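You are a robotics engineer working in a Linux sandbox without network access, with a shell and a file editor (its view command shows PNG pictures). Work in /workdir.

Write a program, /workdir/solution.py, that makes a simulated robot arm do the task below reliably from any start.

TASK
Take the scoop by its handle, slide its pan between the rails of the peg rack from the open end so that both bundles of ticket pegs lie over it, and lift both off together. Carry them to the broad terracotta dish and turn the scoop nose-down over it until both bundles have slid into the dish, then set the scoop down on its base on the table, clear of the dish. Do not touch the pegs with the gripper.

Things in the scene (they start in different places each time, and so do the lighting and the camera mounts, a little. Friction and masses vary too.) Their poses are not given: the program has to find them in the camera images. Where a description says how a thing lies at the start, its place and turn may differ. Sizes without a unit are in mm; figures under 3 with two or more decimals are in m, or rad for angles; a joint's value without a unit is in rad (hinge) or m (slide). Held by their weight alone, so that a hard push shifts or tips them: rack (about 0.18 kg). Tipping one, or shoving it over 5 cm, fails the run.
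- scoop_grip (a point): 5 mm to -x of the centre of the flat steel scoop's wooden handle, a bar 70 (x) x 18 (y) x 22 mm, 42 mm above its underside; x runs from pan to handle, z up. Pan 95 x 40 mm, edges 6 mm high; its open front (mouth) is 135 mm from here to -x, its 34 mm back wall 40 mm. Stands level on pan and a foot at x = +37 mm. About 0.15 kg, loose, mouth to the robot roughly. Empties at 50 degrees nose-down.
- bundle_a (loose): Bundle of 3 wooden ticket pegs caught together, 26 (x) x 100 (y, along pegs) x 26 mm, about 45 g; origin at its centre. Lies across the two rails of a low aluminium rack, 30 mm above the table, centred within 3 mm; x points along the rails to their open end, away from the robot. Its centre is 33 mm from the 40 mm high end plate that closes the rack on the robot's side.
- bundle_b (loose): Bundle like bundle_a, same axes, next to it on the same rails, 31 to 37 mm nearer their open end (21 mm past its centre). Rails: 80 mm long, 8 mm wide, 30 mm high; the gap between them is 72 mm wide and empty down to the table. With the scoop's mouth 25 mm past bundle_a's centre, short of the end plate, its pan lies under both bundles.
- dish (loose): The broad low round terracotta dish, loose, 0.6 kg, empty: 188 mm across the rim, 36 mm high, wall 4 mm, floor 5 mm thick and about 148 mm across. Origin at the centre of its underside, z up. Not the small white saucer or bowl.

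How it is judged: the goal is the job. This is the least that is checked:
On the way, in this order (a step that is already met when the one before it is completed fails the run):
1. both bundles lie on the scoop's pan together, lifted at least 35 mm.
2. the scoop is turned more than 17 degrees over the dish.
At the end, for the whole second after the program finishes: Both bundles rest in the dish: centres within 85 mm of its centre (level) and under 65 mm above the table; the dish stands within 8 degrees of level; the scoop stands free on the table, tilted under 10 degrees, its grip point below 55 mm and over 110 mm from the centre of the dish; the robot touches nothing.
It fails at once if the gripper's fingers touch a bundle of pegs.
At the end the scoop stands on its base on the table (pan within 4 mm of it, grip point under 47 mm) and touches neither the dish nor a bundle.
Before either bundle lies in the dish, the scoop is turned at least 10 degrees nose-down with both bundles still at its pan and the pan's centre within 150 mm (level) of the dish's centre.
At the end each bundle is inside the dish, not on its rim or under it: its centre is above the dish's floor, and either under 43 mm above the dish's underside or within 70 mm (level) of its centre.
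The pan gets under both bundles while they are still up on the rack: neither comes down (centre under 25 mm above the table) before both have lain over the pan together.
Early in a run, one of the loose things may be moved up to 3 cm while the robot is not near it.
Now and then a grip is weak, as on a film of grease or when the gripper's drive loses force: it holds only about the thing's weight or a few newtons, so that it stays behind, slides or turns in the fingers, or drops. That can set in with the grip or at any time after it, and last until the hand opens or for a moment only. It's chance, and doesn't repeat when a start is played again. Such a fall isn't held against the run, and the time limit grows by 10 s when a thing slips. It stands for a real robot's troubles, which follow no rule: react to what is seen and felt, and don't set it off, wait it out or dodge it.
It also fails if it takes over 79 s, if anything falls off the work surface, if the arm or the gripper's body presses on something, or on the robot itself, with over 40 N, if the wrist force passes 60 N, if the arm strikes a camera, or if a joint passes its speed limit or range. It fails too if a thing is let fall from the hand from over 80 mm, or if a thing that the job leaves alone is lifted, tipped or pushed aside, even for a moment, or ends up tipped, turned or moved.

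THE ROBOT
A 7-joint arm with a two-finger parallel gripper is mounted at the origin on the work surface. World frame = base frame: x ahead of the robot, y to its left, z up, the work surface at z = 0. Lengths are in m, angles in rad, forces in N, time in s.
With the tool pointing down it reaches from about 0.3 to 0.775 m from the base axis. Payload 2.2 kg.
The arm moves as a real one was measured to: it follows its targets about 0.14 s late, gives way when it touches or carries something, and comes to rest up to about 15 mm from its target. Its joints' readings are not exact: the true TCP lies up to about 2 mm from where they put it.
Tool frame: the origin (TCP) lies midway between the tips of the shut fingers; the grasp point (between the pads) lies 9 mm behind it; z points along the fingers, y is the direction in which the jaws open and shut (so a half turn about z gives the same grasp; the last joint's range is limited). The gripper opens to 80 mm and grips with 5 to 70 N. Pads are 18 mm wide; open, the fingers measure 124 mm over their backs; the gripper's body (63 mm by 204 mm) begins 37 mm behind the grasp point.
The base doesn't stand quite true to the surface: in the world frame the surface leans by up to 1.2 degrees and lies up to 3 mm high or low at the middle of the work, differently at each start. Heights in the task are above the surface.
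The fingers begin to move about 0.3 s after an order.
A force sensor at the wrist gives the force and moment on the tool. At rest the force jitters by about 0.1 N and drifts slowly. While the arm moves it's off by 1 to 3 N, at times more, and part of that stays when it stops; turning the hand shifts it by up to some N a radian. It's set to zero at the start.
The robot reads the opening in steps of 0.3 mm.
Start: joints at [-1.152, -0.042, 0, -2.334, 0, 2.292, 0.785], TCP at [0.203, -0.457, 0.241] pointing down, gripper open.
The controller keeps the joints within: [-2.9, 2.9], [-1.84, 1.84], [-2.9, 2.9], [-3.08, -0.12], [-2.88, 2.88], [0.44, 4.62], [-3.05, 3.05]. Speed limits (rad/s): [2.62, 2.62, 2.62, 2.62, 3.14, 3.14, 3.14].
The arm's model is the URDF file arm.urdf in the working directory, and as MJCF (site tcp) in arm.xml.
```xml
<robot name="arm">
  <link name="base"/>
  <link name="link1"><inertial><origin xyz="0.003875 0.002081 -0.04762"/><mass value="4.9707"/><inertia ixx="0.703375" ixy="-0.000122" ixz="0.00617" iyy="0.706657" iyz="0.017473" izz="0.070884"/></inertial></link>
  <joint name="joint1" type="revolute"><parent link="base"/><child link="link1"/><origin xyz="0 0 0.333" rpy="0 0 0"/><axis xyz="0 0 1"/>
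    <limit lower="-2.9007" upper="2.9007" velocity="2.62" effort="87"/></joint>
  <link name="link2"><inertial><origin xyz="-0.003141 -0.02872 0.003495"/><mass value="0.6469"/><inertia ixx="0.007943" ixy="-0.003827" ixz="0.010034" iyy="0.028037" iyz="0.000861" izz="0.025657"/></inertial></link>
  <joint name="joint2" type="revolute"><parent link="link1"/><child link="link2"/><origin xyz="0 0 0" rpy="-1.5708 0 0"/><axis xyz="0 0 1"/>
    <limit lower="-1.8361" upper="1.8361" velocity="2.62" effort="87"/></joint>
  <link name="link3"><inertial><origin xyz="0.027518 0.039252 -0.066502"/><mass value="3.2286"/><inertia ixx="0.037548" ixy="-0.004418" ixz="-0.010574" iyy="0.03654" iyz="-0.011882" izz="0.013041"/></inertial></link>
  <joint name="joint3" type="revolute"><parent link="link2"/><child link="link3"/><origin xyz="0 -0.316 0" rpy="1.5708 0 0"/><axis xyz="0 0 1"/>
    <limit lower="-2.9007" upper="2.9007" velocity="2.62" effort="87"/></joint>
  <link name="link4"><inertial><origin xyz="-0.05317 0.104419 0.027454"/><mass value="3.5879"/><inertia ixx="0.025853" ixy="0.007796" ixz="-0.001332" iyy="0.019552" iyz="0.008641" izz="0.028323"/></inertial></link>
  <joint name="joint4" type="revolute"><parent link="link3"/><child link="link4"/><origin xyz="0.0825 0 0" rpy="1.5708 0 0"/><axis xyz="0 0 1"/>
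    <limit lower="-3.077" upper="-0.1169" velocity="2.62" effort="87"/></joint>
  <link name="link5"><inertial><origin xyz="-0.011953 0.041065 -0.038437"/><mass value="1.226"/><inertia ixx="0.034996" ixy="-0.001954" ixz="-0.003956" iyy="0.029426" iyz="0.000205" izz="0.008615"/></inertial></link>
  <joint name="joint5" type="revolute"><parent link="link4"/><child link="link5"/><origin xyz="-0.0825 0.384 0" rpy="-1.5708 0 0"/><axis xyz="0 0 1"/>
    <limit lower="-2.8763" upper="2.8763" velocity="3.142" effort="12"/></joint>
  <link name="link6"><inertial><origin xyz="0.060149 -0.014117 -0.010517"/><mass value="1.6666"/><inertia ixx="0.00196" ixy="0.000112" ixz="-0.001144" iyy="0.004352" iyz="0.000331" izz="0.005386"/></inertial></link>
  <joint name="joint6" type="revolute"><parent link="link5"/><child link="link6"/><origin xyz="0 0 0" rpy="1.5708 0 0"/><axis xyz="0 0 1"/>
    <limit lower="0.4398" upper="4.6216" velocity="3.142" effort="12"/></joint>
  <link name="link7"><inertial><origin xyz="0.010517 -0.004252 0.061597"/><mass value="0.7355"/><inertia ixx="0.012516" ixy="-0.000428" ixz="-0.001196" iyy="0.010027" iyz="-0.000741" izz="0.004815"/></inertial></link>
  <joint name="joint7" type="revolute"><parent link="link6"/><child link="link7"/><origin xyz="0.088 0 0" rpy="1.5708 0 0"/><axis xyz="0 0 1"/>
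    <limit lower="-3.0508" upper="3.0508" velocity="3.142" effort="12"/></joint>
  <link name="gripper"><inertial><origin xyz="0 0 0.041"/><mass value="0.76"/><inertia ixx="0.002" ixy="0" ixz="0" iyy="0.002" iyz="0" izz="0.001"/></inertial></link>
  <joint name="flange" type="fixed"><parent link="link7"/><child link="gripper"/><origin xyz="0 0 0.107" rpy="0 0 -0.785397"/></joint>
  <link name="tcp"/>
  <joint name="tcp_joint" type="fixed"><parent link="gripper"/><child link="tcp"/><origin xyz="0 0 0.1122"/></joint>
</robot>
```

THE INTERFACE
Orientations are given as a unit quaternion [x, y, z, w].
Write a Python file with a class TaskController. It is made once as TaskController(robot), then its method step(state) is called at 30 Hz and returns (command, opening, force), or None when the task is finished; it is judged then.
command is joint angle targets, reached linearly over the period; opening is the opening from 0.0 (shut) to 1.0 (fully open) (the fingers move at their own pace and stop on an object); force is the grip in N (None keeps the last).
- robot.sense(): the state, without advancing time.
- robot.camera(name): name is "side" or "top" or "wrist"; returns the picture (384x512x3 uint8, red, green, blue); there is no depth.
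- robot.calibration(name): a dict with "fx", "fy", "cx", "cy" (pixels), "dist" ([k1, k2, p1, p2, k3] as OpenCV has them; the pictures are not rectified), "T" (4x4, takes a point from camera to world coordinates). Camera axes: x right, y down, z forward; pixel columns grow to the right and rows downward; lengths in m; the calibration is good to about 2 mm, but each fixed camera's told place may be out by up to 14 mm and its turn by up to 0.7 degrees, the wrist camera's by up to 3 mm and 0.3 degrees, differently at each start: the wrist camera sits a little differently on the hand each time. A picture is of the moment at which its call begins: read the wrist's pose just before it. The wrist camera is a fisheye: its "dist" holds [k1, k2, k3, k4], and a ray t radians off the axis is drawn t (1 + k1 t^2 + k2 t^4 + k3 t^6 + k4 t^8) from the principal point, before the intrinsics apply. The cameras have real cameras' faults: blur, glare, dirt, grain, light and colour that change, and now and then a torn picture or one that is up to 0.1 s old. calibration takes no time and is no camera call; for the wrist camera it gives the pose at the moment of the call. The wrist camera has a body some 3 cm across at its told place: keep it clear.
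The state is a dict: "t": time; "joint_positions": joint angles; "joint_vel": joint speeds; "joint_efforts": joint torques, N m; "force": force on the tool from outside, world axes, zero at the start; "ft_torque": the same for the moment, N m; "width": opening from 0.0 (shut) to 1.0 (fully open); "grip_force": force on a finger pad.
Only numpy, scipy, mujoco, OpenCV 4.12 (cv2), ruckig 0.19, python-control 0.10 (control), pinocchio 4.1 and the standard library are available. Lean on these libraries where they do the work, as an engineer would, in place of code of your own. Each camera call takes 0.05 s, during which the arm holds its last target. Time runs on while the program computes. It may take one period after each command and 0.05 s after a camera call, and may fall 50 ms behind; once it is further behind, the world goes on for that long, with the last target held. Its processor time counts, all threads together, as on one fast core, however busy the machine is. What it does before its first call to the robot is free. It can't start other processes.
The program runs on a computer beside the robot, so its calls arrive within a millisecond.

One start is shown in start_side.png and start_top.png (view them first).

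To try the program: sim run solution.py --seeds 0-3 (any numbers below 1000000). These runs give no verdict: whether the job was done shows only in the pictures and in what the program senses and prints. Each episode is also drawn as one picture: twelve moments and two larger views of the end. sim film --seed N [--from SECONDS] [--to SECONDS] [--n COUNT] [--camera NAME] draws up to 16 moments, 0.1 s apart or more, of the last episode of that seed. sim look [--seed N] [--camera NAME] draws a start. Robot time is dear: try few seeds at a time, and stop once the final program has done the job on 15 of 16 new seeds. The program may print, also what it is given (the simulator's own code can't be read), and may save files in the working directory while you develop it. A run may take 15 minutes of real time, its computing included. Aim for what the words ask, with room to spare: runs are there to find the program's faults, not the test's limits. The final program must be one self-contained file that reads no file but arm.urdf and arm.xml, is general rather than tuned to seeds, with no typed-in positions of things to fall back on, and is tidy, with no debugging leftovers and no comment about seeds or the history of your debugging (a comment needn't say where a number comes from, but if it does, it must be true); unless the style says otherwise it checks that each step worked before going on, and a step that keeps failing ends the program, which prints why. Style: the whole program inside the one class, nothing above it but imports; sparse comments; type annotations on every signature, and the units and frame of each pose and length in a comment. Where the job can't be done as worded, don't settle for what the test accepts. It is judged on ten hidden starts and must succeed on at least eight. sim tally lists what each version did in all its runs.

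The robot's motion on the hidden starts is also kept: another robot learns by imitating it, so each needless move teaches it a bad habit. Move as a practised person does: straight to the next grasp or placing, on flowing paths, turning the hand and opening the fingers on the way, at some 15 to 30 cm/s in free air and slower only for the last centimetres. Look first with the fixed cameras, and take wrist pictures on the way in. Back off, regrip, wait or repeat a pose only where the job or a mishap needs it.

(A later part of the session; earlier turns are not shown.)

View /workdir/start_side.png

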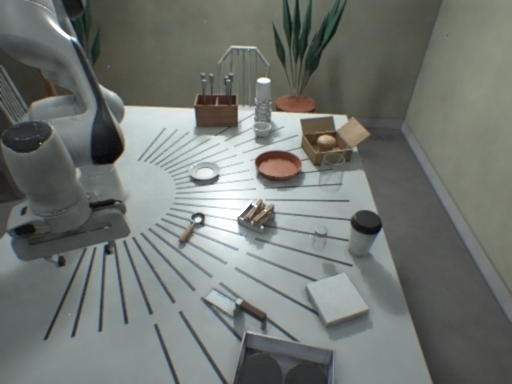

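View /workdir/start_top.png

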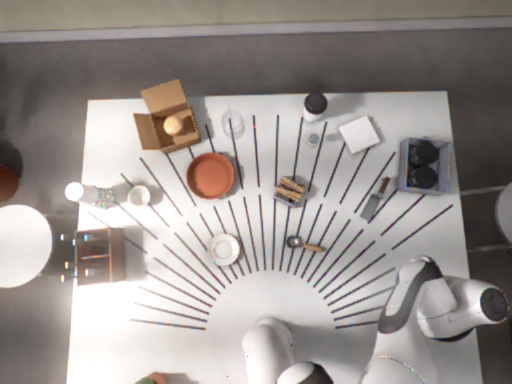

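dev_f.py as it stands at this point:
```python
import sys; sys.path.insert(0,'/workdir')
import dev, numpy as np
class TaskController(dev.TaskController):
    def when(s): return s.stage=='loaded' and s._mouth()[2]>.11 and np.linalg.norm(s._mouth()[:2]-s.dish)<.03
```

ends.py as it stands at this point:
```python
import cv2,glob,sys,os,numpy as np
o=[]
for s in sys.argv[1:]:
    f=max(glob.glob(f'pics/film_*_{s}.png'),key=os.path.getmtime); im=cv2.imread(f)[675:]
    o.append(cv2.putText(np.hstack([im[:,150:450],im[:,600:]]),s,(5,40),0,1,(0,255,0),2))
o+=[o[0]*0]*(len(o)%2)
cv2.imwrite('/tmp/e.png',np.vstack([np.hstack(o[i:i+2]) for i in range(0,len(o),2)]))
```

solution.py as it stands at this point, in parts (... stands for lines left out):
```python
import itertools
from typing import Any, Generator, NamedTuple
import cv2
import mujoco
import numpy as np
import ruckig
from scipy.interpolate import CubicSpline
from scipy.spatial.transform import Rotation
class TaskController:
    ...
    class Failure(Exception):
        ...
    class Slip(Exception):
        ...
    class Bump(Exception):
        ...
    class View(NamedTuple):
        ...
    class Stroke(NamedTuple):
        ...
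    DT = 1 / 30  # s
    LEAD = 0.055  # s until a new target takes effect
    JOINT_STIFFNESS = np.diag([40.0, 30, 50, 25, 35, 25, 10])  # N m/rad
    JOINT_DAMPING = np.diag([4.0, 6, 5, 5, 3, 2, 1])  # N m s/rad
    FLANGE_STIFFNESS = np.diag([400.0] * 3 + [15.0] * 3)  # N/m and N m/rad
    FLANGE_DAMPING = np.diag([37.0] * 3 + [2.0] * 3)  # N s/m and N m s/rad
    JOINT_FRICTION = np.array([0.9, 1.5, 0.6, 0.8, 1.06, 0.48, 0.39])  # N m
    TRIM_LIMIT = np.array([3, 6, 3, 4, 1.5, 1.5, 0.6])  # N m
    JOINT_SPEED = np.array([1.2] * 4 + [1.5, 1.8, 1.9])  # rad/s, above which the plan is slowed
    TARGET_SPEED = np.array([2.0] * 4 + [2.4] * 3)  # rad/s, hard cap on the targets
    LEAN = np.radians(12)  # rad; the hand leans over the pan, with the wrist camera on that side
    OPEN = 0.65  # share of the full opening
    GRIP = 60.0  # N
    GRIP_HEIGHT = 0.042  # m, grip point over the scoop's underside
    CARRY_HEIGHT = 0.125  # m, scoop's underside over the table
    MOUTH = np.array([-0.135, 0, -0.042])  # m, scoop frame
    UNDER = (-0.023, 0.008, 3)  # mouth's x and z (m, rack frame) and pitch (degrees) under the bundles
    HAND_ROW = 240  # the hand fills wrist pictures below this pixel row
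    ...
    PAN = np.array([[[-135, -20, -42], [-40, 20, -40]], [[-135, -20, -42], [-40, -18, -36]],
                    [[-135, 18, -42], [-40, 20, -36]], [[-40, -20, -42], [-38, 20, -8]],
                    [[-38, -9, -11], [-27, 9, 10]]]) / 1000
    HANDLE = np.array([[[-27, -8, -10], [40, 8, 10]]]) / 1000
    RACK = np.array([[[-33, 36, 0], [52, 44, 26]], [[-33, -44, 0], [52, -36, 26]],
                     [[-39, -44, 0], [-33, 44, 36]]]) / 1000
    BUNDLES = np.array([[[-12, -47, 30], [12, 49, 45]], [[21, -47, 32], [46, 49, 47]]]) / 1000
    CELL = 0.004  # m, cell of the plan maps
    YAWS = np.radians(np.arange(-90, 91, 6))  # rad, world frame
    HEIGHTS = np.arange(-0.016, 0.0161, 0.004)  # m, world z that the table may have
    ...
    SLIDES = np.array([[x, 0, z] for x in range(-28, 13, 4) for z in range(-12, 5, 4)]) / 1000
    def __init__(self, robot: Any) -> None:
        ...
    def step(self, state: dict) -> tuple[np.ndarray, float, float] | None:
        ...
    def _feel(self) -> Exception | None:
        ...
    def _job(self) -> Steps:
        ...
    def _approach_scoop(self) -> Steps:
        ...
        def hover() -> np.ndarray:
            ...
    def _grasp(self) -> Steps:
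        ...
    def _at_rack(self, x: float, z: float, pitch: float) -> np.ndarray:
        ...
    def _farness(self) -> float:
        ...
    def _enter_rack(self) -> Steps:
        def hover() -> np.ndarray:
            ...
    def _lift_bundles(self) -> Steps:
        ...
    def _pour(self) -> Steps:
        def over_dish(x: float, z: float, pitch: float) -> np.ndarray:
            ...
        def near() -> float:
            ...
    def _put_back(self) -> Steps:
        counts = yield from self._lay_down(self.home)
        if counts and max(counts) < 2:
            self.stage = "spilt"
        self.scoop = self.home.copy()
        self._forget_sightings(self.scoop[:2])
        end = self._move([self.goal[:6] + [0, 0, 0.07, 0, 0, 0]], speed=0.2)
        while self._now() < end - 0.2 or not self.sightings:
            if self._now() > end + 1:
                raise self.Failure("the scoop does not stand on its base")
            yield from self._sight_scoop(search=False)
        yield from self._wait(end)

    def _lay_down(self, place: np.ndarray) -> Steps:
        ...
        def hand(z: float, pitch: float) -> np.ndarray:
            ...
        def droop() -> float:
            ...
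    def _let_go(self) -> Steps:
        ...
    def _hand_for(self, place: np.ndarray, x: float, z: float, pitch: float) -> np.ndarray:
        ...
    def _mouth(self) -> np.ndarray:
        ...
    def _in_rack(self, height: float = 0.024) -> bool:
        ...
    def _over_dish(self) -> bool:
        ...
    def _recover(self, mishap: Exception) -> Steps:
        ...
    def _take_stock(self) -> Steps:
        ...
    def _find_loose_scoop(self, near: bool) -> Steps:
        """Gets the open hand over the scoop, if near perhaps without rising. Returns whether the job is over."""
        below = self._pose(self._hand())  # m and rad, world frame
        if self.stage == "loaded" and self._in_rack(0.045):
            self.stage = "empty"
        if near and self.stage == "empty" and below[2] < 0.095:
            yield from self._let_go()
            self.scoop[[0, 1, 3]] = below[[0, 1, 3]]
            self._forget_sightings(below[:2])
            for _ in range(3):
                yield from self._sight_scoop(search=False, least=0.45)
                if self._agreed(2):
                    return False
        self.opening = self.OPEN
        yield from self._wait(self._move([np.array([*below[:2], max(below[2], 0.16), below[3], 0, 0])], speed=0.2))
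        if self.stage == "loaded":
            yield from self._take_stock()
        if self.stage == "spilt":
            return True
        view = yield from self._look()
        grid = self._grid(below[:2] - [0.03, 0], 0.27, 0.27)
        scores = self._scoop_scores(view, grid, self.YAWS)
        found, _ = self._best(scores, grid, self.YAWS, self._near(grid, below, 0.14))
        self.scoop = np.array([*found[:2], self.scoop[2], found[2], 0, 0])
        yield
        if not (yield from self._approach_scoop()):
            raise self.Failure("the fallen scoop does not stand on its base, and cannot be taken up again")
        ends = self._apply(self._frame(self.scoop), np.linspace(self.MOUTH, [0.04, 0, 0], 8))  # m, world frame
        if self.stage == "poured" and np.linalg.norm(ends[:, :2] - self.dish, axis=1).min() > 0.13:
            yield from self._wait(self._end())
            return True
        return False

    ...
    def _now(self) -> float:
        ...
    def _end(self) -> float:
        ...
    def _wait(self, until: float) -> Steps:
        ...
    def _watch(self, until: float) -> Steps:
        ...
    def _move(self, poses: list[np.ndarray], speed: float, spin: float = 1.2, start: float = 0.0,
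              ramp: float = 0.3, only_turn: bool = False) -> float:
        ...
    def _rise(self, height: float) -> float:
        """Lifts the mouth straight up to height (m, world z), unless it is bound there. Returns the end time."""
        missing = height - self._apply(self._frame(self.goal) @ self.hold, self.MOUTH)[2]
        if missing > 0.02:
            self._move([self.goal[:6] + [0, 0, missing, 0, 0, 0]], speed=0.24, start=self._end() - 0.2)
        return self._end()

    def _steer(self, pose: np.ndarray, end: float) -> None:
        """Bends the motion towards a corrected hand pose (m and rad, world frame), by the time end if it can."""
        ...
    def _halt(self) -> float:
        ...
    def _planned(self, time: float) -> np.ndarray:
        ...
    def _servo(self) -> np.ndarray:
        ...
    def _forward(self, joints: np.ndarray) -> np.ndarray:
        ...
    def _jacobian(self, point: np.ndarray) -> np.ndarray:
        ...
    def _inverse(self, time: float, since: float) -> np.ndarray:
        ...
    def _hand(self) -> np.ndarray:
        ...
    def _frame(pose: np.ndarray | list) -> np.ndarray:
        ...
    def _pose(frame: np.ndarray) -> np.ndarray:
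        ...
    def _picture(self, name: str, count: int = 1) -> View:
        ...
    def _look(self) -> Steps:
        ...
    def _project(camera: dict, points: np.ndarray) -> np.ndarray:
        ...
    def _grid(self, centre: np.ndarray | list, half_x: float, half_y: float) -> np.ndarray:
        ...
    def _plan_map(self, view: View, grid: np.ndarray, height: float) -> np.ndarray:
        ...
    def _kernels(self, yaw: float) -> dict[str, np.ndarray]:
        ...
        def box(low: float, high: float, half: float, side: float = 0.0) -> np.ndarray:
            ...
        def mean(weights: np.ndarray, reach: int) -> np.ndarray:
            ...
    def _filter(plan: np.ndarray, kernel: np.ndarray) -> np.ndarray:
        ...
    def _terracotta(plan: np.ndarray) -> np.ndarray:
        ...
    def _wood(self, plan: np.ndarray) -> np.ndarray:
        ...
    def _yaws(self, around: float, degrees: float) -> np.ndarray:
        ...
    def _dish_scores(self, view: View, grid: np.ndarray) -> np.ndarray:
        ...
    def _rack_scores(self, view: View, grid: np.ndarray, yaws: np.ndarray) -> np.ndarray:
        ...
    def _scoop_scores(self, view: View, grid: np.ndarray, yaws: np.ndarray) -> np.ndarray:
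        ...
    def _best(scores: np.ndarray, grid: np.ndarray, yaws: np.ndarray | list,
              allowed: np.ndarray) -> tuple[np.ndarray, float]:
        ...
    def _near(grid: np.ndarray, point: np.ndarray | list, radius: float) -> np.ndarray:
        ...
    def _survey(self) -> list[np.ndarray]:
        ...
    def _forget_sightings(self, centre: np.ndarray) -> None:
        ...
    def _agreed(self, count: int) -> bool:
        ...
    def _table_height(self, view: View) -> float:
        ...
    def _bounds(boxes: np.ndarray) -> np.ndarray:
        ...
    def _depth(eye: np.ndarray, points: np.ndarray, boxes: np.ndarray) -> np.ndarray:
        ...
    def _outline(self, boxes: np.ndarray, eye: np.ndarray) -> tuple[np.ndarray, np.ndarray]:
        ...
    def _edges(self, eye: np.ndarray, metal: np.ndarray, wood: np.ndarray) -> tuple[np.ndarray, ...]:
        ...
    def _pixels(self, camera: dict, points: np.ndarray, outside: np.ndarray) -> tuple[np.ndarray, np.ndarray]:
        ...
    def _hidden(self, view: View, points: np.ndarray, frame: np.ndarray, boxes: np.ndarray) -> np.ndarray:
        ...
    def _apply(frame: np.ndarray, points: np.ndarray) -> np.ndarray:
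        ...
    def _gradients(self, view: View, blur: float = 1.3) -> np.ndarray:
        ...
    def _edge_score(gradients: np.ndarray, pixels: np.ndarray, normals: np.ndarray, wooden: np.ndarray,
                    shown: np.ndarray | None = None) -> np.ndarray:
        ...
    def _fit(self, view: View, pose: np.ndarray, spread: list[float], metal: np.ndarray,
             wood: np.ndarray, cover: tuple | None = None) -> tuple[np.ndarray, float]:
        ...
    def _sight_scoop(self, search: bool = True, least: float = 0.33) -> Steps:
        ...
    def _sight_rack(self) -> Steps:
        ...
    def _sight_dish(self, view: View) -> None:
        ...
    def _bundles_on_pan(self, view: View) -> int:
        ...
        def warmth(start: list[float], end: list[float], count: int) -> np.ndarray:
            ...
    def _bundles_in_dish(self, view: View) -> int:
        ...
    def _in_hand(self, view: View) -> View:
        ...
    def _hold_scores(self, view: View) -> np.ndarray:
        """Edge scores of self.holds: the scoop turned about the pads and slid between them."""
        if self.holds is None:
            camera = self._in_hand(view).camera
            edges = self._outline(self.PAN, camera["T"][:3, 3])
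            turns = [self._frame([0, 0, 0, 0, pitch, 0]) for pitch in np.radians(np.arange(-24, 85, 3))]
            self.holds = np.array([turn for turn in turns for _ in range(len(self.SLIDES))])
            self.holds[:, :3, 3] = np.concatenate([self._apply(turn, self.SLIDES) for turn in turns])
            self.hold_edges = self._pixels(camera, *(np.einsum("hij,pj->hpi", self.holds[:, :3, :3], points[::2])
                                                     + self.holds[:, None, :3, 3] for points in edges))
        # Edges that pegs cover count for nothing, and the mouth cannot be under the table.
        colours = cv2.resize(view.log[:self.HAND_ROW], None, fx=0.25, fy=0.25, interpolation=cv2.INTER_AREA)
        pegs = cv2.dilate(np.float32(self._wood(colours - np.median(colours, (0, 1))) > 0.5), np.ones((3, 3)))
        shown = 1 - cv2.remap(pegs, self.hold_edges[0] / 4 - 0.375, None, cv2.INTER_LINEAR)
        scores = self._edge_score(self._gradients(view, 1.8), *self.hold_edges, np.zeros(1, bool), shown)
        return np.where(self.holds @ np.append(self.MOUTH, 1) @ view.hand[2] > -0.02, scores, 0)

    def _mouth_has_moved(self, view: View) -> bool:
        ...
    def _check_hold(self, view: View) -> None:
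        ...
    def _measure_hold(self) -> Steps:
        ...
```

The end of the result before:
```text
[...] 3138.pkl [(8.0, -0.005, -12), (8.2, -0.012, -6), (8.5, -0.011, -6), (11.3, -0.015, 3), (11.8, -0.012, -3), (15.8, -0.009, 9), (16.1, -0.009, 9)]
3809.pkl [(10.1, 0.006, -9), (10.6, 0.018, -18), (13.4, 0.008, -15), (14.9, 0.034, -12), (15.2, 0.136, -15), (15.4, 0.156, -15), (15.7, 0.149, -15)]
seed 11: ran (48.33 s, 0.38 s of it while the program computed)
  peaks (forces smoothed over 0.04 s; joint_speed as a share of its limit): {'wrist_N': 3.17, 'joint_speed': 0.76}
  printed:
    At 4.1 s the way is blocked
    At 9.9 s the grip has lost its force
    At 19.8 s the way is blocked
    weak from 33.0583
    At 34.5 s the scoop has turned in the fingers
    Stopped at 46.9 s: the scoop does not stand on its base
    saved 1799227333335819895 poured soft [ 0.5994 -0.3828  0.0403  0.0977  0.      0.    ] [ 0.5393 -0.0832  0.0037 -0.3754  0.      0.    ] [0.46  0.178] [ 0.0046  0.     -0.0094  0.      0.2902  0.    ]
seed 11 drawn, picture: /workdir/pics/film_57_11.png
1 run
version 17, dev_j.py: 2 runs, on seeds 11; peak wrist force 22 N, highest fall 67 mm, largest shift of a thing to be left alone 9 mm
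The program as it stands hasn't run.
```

```bash
cd /workdir && sed -i 's/np.arange(-24, 85, 3)/np.arange(-9, 85, 3)/' solution.py soldbg.py; python show.py 9895 32 47 1 | awk '$1>32'; sim film --seed 11 --from 32.8 --to 46 --n 16 --camera wrist; cp $(ls -t pics/part* | head -1) /tmp/f.png
```

View /tmp/f.png

View /tmp/b.png

```text
32.01 dish [0.464 0.174 0.   ] 0.8424
32.01 pan 0.056
32.01 hold -0.0063 0.6261 [-0.0006  0.004   0.1571]
32.26 dish [0.464 0.178 0.   ] 0.7733
32.26 pan 0.056
32.26 hold -0.0348 0.5837 [ 0.004 -0.004 -0.   ]
32.51 dish [0.46 0.18 0.  ] 0.6485
32.51 pan 0.058
32.51 hold -0.0284 0.6681 [ 0.004 -0.004 -0.   ]
32.76 dish [0.46  0.178 0.   ] 0.4697
32.76 pan 0.058
32.76 hold -0.0282 0.6616 [ 0.004 -0.004 -0.   ]
33.01 hold -0.0371 0.6612 [ 0.004 -0.004 -0.   ]
33.26 hold 0.0435 0.6227 [ 0.0126 -0.0014  0.2094]
33.51 hold -0.0057 0.651 [0.012  0.0006 0.0524]
33.76 hold -0.0408 0.6466 [ 0.006  -0.0131 -0.1571]
34.01 hold 0.0202 0.6213 [ 0.0037 -0.0114  0.3142]
34.26 pan 0.024
34.26 hold 0.0857 0.6452 [ 0.0126 -0.0014  0.2094]
34.51 hold 0.0831 0.6206 [ 0.0128 -0.0067  0.1047]
35.39 pan 0.008
36.34 indish 0.0047
36.59 hold -0.031 0.5965 [-0.0053  0.002   0.4189]
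36.84 hold -0.0072 0.5727 [ 0.0025 -0.0076  0.3142]
37.09 indish 0.0057
37.09 hold -0.0013 0.6367 [ 0.0025 -0.0076  0.3142]
37.38 indish 0.006
37.38 hold -0.0106 0.6662 [ 0.0098 -0.0057  0.2618]
37.83 indish 0.0069
37.83 hold -0.0121 0.6727 [-0.0023 -0.0052  0.3665]
38.34 hold 0.0065 0.6392 [-0.0124 -0.0108  0.4712]
38.62 hold 0.0059 0.6393 [-0.0159 -0.0045  0.5236]
38.88 hold -0.0061 0.6328 [ 0.0025 -0.0076  0.3142]
44.36 scoop [ 0.5994 -0.3828  0.0977] 1.0 [ 0.6052 -0.3878  0.0402  0.149   0.      0.    ] 0.2815
44.71 scoop [ 0.5994 -0.3828  0.0977] 1.0 [ 0.6013 -0.3876  0.0402  0.1528  0.      0.    ] 0.2728
45.06 scoop [ 0.5994 -0.3828  0.0977] 1.0 [ 0.596  -0.3912  0.0402  0.1271  0.      0.    ] 0.2635
45.38 scoop [ 0.5994 -0.3828  0.0977] 1.0 [ 0.5882 -0.3888  0.0402  0.1832  0.      0.    ] 0.2495
45.66 scoop [ 0.5994 -0.3828  0.0977] 1.0 [ 0.6028 -0.3832  0.0402  0.2227  0.      0.    ] 0.2155
46.01 scoop [ 0.5994 -0.3828  0.0977] 1.0 [ 0.5933 -0.3896  0.0402  0.2071  0.      0.    ] 0.2359
46.29 scoop [ 0.5994 -0.3828  0.0977] 1.0 [ 0.5893 -0.3955  0.0402  0.0915  0.      0.    ] 0.2512
46.64 scoop [ 0.5994 -0.3828  0.0977] 1.0 [ 0.5926 -0.3867  0.0402  0.2314  0.      0.    ] 0.237
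46.92 scoop [ 0.5994 -0.3828  0.0977] 1.0 [ 0.5917 -0.3926  0.0402  0.1156  0.      0.    ] 0.2529
picture: /workdir/pics/part_6_11.png
```

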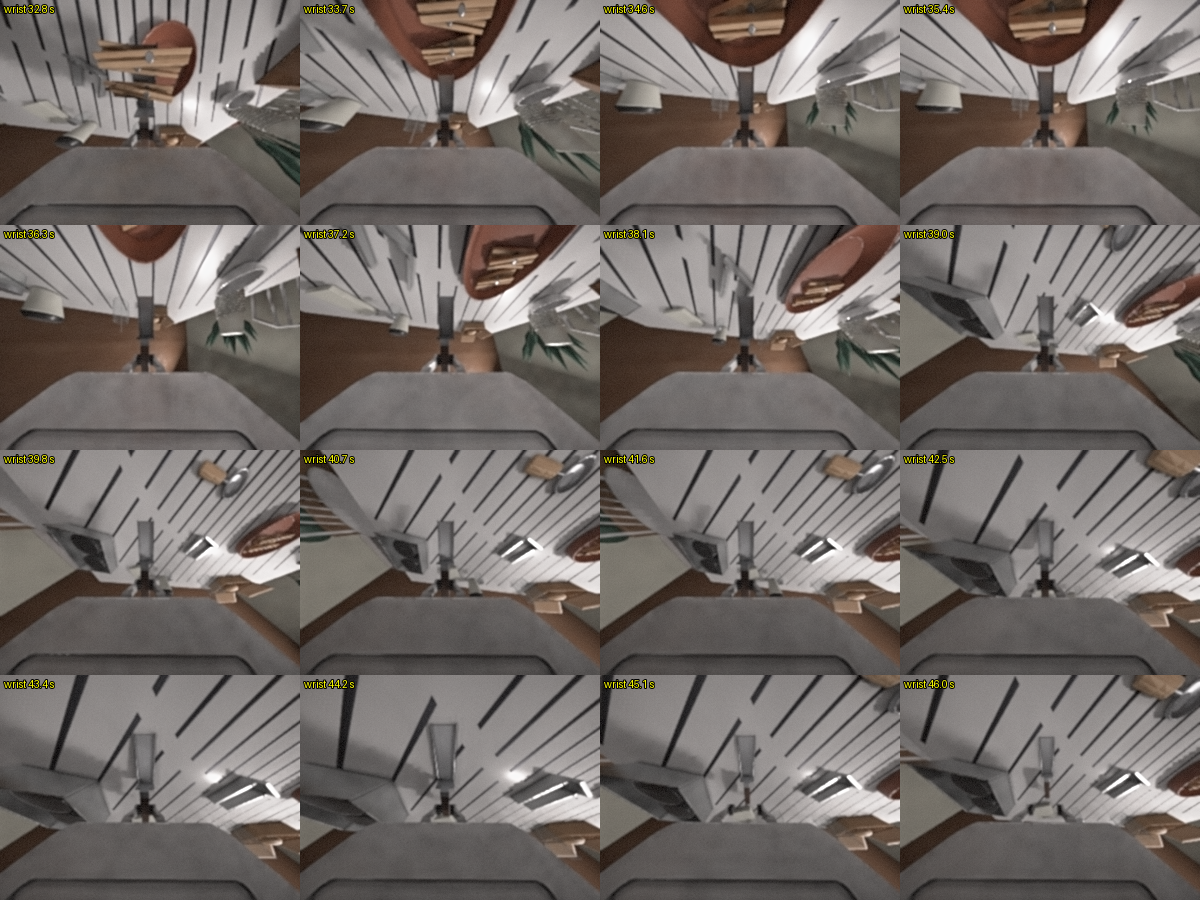

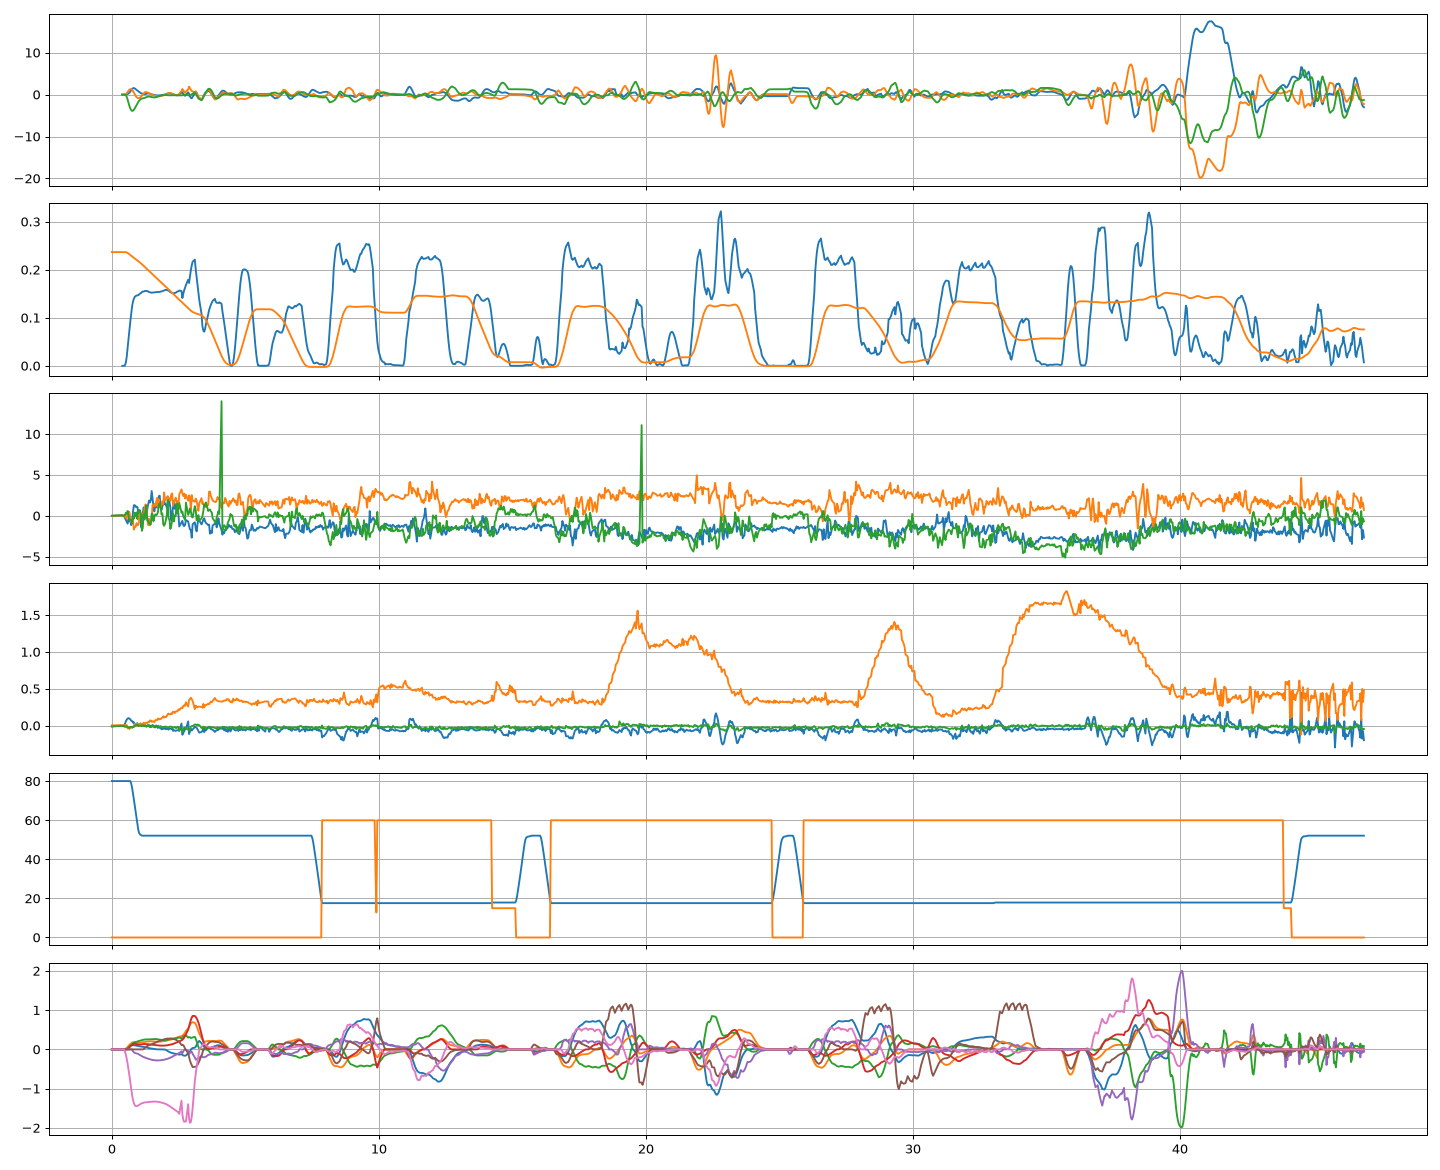

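```bash
cd /workdir && python - <<'E'
for f in ('solution.py','soldbg.py'):
    s=open(f).read()
    def rep(a,b):
        global s
        assert s.count(a)==1,a
        s=s.replace(a,b)
    rep('''speed=0.24, start=self._end() - 0.2)
        return self._end()
''','''speed=0.24, start=self._end() - 0.2)
        if self.goal[4] > 0.2:
            self._move([self.goal[:6] * [1, 1, 1, 1, 0, 0]], speed=0.24, spin=0.9, start=self._end() - 0.3)
        return self._end()
''')
    rep('"""Lifts the mouth straight up to height (m, world z), unless it is bound there. Returns the end time."""','"""Lifts the mouth straight up to height (m, world z), then levels the hand. Returns the end time."""')
    rep('''        while self._now() < end - 0.2 or not self.sightings:
            if self._now() > end + 1:
                raise self.Failure("the scoop does not stand on its base")
            yield from self._sight_scoop(search=False)
        yield from self._wait(end)
''','''        while self._now() < end - 0.2:
            yield from self._sight_scoop(search=False)
        yield from self._wait(end)
        if not self.sightings:
            yield from self._find_loose_scoop(near=False)
''')
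    rep("the fallen scoop does not stand on its base, and cannot be taken up again","the scoop is not seen standing on its base, and cannot be taken up again")
    open(f,'w').write(s)
E
sim run dev_f.py --seeds 11-11
```

```text
seed 11: ran (24.03 s, 0.33 s of it while the program computed)
  peaks (forces smoothed over 0.04 s; joint_speed as a share of its limit): {'wrist_N': 3.12, 'joint_speed': 0.61}
  printed:
    weak from 11.9
    At 13.4 s the scoop has turned in the fingers
    saved 1799227396107873520 poured soft [ 0.5935 -0.3837  0.0435  0.1057  0.      0.    ] [ 0.5392 -0.0827  0.0018 -0.3753  0.      0.    ] [0.46  0.178] [ 0.0037  0.     -0.0102  0.      0.2822  0.    ]
seed 11 drawn, picture: /workdir/pics/film_58_11.png
1 run
```

```bash
cd /workdir && grep -n "dbg\|seed\|print(" solution.py; awk 'length>120' solution.py; sed -n 78,135p solution.py; sed -n 300,460p solution.py
```

```bash
cd /workdir && sim run solution.py --seeds 200-205 | grep -v drawn; python ends.py 200 201 202 203 204 205; sim tally | tail -1
```

View /tmp/e.png

```text
124:            print(f"Stopped at {state['t']:.1f} s: {failure}")
166:                print(f"At {self._now():.1f} s {mishap}")

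    def __init__(self, robot: Any) -> None:
        cv2.setNumThreads(1)
        self.robot = robot
        self.model = mujoco.MjModel.from_xml_path("arm.xml")
        self.data = mujoco.MjData(self.model)
        self.random = np.random.default_rng(0)
        self.tcp = self._frame([0, 0, 0, 0, self.LEAN, 0]) @ np.diag([-1.0, 1, -1, 1])  # m, hand frame
        self.tcp[:3, 3] = 0.009 * self.tcp[:3, 2]
        self.kernels = {yaw: self._kernels(yaw) for yaw in self.YAWS}
        self.job = self._job()
        self.stage = "empty"  # then "loaded", then "poured" or "spilt"
        self.state: dict = {}

        self.scoop = self.rack = self.home = None  # poses, m and rad, world frame; home is the scoop's place
        self.dish = None  # m, world x and y of its centre
        self.sightings: list[np.ndarray] = []  # m and rad, world frame: of the thing being approached
        self.markings: list[np.ndarray] = []
        self.layers = None  # m, world frame: table points at each of HEIGHTS

        self.origin = self.goal = None  # hand pose and elbow swivel, m and rad, world frame
        self.joints = self.command = None  # rad, planned and sent
        self.strokes: list[TaskController.Stroke] = []
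        self.trim = np.zeros(7)  # N m, integral term
        self.extra_lead = self.next_look = self.last_time = self.clock = 0.0  # s
        self.pace = 1.0

        self.opening, self.force = 1.0, self.GRIP
        self.usual_force = np.zeros(3)  # N, world frame
        self.holding = self.firm = self.wary = False
        self.hold = np.eye(4)  # m, the scoop's frame in the hand frame
        self.holds = self.hold_edges = None  # other possible holds, and their outlines in pixels
        self.doubts: list[bool] = []
        self.mouth_row: int | None = None

    def step(self, state: dict) -> tuple[np.ndarray, float, float] | None:
        self.state = state
        mishap = self._feel()
        try:
            if mishap:
                self.job.throw(mishap)
            else:
                next(self.job)
        except StopIteration:
            return None
        except self.Failure as failure:
            print(f"Stopped at {state['t']:.1f} s: {failure}")
            return None
        return self._servo(), self.opening, self.force

    def _feel(self) -> Exception | None:
        jolt = self.state["force"] - self.usual_force
        self.usual_force += 0.08 * jolt
        if self.holding and self.state["width"] < 0.12:
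            return self.Slip("the scoop has left the fingers")
        if self.holding and self.firm and self.state["grip_force"] < 0.3 * self.GRIP:
            self.firm = False
            return self.Slip("the grip has lost its force")
        end = self._move([self.goal[:6] + [0, 0, 0.07, 0, 0, 0]], speed=0.2)
        while self._now() < end - 0.2:
            yield from self._sight_scoop(search=False)
        yield from self._wait(end)
        if not self.sightings:
            yield from self._find_loose_scoop(near=False)

    def _lay_down(self, place: np.ndarray) -> Steps:
        """Stands the scoop at place (m and rad, world frame). Returns the bundle counts seen in the dish."""
        ground = self._frame(place) @ self._frame([*self.MOUTH, 0, 0, 0])
        counts = []

        def hand(z: float, pitch: float) -> np.ndarray:
            # Level hand that has the mouth z m above its place and the scoop pitch degrees nose-down.
            return np.append(self._hand_for(ground, 0, z, pitch)[:3], place[3:])

        def droop() -> float:
            return np.degrees(self._pose(self.hold)[4])

        if np.linalg.norm(self._mouth()[:2] - ground[:2, 3]) > 0.075:
            end = self._rise(self.CARRY_HEIGHT)
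            end = self._move([hand(self.CARRY_HEIGHT, droop())], speed=0.28, spin=0.8, start=end - 0.45)
            while self._now() < end - 0.8:
                view = yield from self._look()
                if self.stage == "poured" and 0.1 < np.linalg.norm(view.camera["T"][:2, 3] - self.dish) < 0.25:
                    counts.append(self._bundles_in_dish(view))
            yield from self._watch(end - 0.55)
            if droop() > 4:
                yield from self._wait(end)
                yield from self._measure_hold()
        if droop() > 4:
            # A scoop that has turned in the fingers is stood on its mouth and pivoted flat.
            self.holding = False
            if self._mouth()[2] > ground[2, 3] + 0.02:
                yield from self._wait(self._move([hand(0, droop())], speed=0.14) - 0.3)
            self.force = 0.25 * self.GRIP
            slope = np.degrees(self._pose(self._hand() @ self.hold)[4])
            arc = [hand(0, share * slope) for share in (0.7, 0.35, 0)]
            yield from self._wait(self._move(arc, speed=0.08) - 0.15)
        else:
            end = self._move([hand(0.008, 0)], speed=0.2, start=self._end() - 0.5)
            end = self._move([hand(-0.001, 0)], speed=0.035, start=end - 0.35)
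            yield from self._watch(end - 0.3)
        yield from self._let_go()
        return counts

    def _let_go(self) -> Steps:
        self.holding, self.opening = False, self.OPEN
        deadline = self._now() + 2
        while self.state["width"] < 0.35:
            if self._now() > deadline:
                raise self.Failure("the fingers do not open")
            yield

    def _hand_for(self, place: np.ndarray, x: float, z: float, pitch: float) -> np.ndarray:
        """Hand pose with the mouth at (x, 0, z) m in the frame place, pitch degrees nose-down."""
        scoop = place @ self._frame([x, 0, z, 0, np.radians(pitch), 0]) @ self._frame([*-self.MOUTH, 0, 0, 0])
        return self._pose(scoop @ np.linalg.inv(self.hold))

    def _mouth(self) -> np.ndarray:
        """The held scoop's mouth in m, world frame."""
        return self._apply(self._hand() @ self.hold, self.MOUTH)

    def _in_rack(self, height: float = 0.024) -> bool:
        """Whether the mouth is between the rails and less than height (m) over the table."""
        x, y, z = self._apply(np.linalg.inv(self._frame(self.rack)), self._mouth())  # m, rack frame
        return -0.04 < x < 0.055 and abs(y) < 0.03 and z < height

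    def _over_dish(self) -> bool:
        return np.linalg.norm(self._apply(self._hand(), self.MOUTH)[:2] - self.dish) < 0.08

    # ---- Mishaps ----

    def _recover(self, mishap: Exception) -> Steps:
        """Gets ready to go on with the job after a mishap. Returns whether nothing is left to do."""
        self.holding = self.wary = False
        yield from self._wait(self._halt())
        if self.opening > 0:
            return (yield from self._find_loose_scoop(near=False))
        if self.state["width"] > 0.12:
            yield from self._measure_hold()
        if self.state["width"] < 0.12:
            return (yield from self._find_loose_scoop(near=True))
        if isinstance(mishap, self.Bump) and self._in_rack():
            yield from self._wait(self._move([self._at_rack(0.068, 0.012, 30)], speed=0.08))
        place = self.home  # m and rad, world frame
        if self._in_rack():
            self.stage = "empty"
            place = self._pose(self._frame(self.rack) @ self._frame([0.12, 0, self.GRIP_HEIGHT, 0, 0, 0]))
        elif self.stage != "poured":
            if self._bundles_on_pan((yield from self._look())) >= (1 if self._over_dish() else 2):
                self.stage = "loaded"
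            elif self.stage == "loaded":
                yield from self._wait(self._rise(self.CARRY_HEIGHT))
                yield from self._take_stock()
        if self.stage != "empty":
            self.holding = True
            if self.stage == "loaded" and not self._over_dish():
                self._rise(self.CARRY_HEIGHT)
            return False
        # An empty scoop is set down, unless it stands already, and gripped afresh.
        if (self._hand() @ self.hold)[2, 3] > place[2] + 0.01:
            yield from self._lay_down(place)
        return (yield from self._find_loose_scoop(near=True))

    def _take_stock(self) -> Steps:
        """Finds out where the bundles have gone from the pan."""
        if not self._over_dish():
            self._forget_sightings(self.rack[:2])
            for _ in range(3):
                yield from self._sight_rack()
            if self._agreed(2):
                self.stage = "empty"
                return
        self.stage = "poured" if self._bundles_in_dish((yield from self._look())) else "spilt"

    def _find_loose_scoop(self, near: bool) -> Steps:
        """Gets the open hand over the scoop, if near perhaps without rising. Returns whether the job is over."""
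        below = self._pose(self._hand())  # m and rad, world frame
        if self.stage == "loaded" and self._in_rack(0.045):
            self.stage = "empty"
        if near and self.stage == "empty" and below[2] < 0.095:
            yield from self._let_go()
            self.scoop[[0, 1, 3]] = below[[0, 1, 3]]
            self._forget_sightings(below[:2])
            for _ in range(3):
                yield from self._sight_scoop(search=False, least=0.45)
                if self._agreed(2):
                    return False
        self.opening = self.OPEN
        yield from self._wait(self._move([np.array([*below[:2], max(below[2], 0.16), below[3], 0, 0])], speed=0.2))
        if self.stage == "loaded":
            yield from self._take_stock()
        if self.stage == "spilt":
            return True
        view = yield from self._look()
        grid = self._grid(below[:2] - [0.03, 0], 0.27, 0.27)
        scores = self._scoop_scores(view, grid, self.YAWS)
        found, _ = self._best(scores, grid, self.YAWS, self._near(grid, below, 0.14))
        self.scoop = np.array([*found[:2], self.scoop[2], found[2], 0, 0])
        yield
        if not (yield from self._approach_scoop()):
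            raise self.Failure("the scoop is not seen standing on its base, and cannot be taken up again")
        ends = self._apply(self._frame(self.scoop), np.linspace(self.MOUTH, [0.04, 0, 0], 8))  # m, world frame
        if self.stage == "poured" and np.linalg.norm(ends[:, :2] - self.dish, axis=1).min() > 0.13:
            yield from self._wait(self._end())
            return True
        return False

    # ---- Motion ----

    def _now(self) -> float:
        """The plan's clock, which runs slow while a joint would be too fast."""
        return self.clock + self.pace * (self.state["t"] - self.last_time)

    def _end(self) -> float:
        return max([self._now()] + [s.start + s.timing.duration for s in self.strokes])

    def _wait(self, until: float) -> Steps:
        while self._now() < until:
            yield
```

```text
seed 200: ran (18.27 s, 0.35 s of it while the program computed)
  peaks (forces smoothed over 0.04 s; joint_speed as a share of its limit): {'wrist_N': 5.92, 'joint_speed': 0.64}
  printed:
    At 10.9 s the pan does not carry both bundles
seed 201: ran (27.84 s, 0.42 s of it while the program computed)
  peaks (forces smoothed over 0.04 s; joint_speed as a share of its limit): {'wrist_N': 2.85, 'joint_speed': 0.64}
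  printed:
    At 5.7 s the scoop has turned in the fingers
    At 10.1 s the grip has lost its force
seed 202: ran (25.25 s, 0.33 s of it while the program computed)
  peaks (forces smoothed over 0.04 s; joint_speed as a share of its limit): {'wrist_N': 5.23, 'joint_speed': 0.56}
  printed:
    At 5.8 s the scoop has turned in the fingers
seed 203: ran (19.64 s, 0.33 s of it while the program computed)
  peaks (forces smoothed over 0.04 s; joint_speed as a share of its limit): {'wrist_N': 3.43, 'joint_speed': 0.6}
seed 204: ran (18.97 s, 0.42 s of it while the program computed)
  peaks (forces smoothed over 0.04 s; joint_speed as a share of its limit): {'wrist_N': 3.52, 'joint_speed': 0.63}
seed 205: ran (20.35 s, 0.28 s of it while the program computed)
  peaks (forces smoothed over 0.04 s; joint_speed as a share of its limit): {'wrist_N': 3.3, 'joint_speed': 0.59}
6 run
version 18, solution.py as it stands: 6 runs, on seeds 200-205; peak wrist force 6 N, highest fall 43 mm, largest shift of a thing to be left alone 0 mm
```

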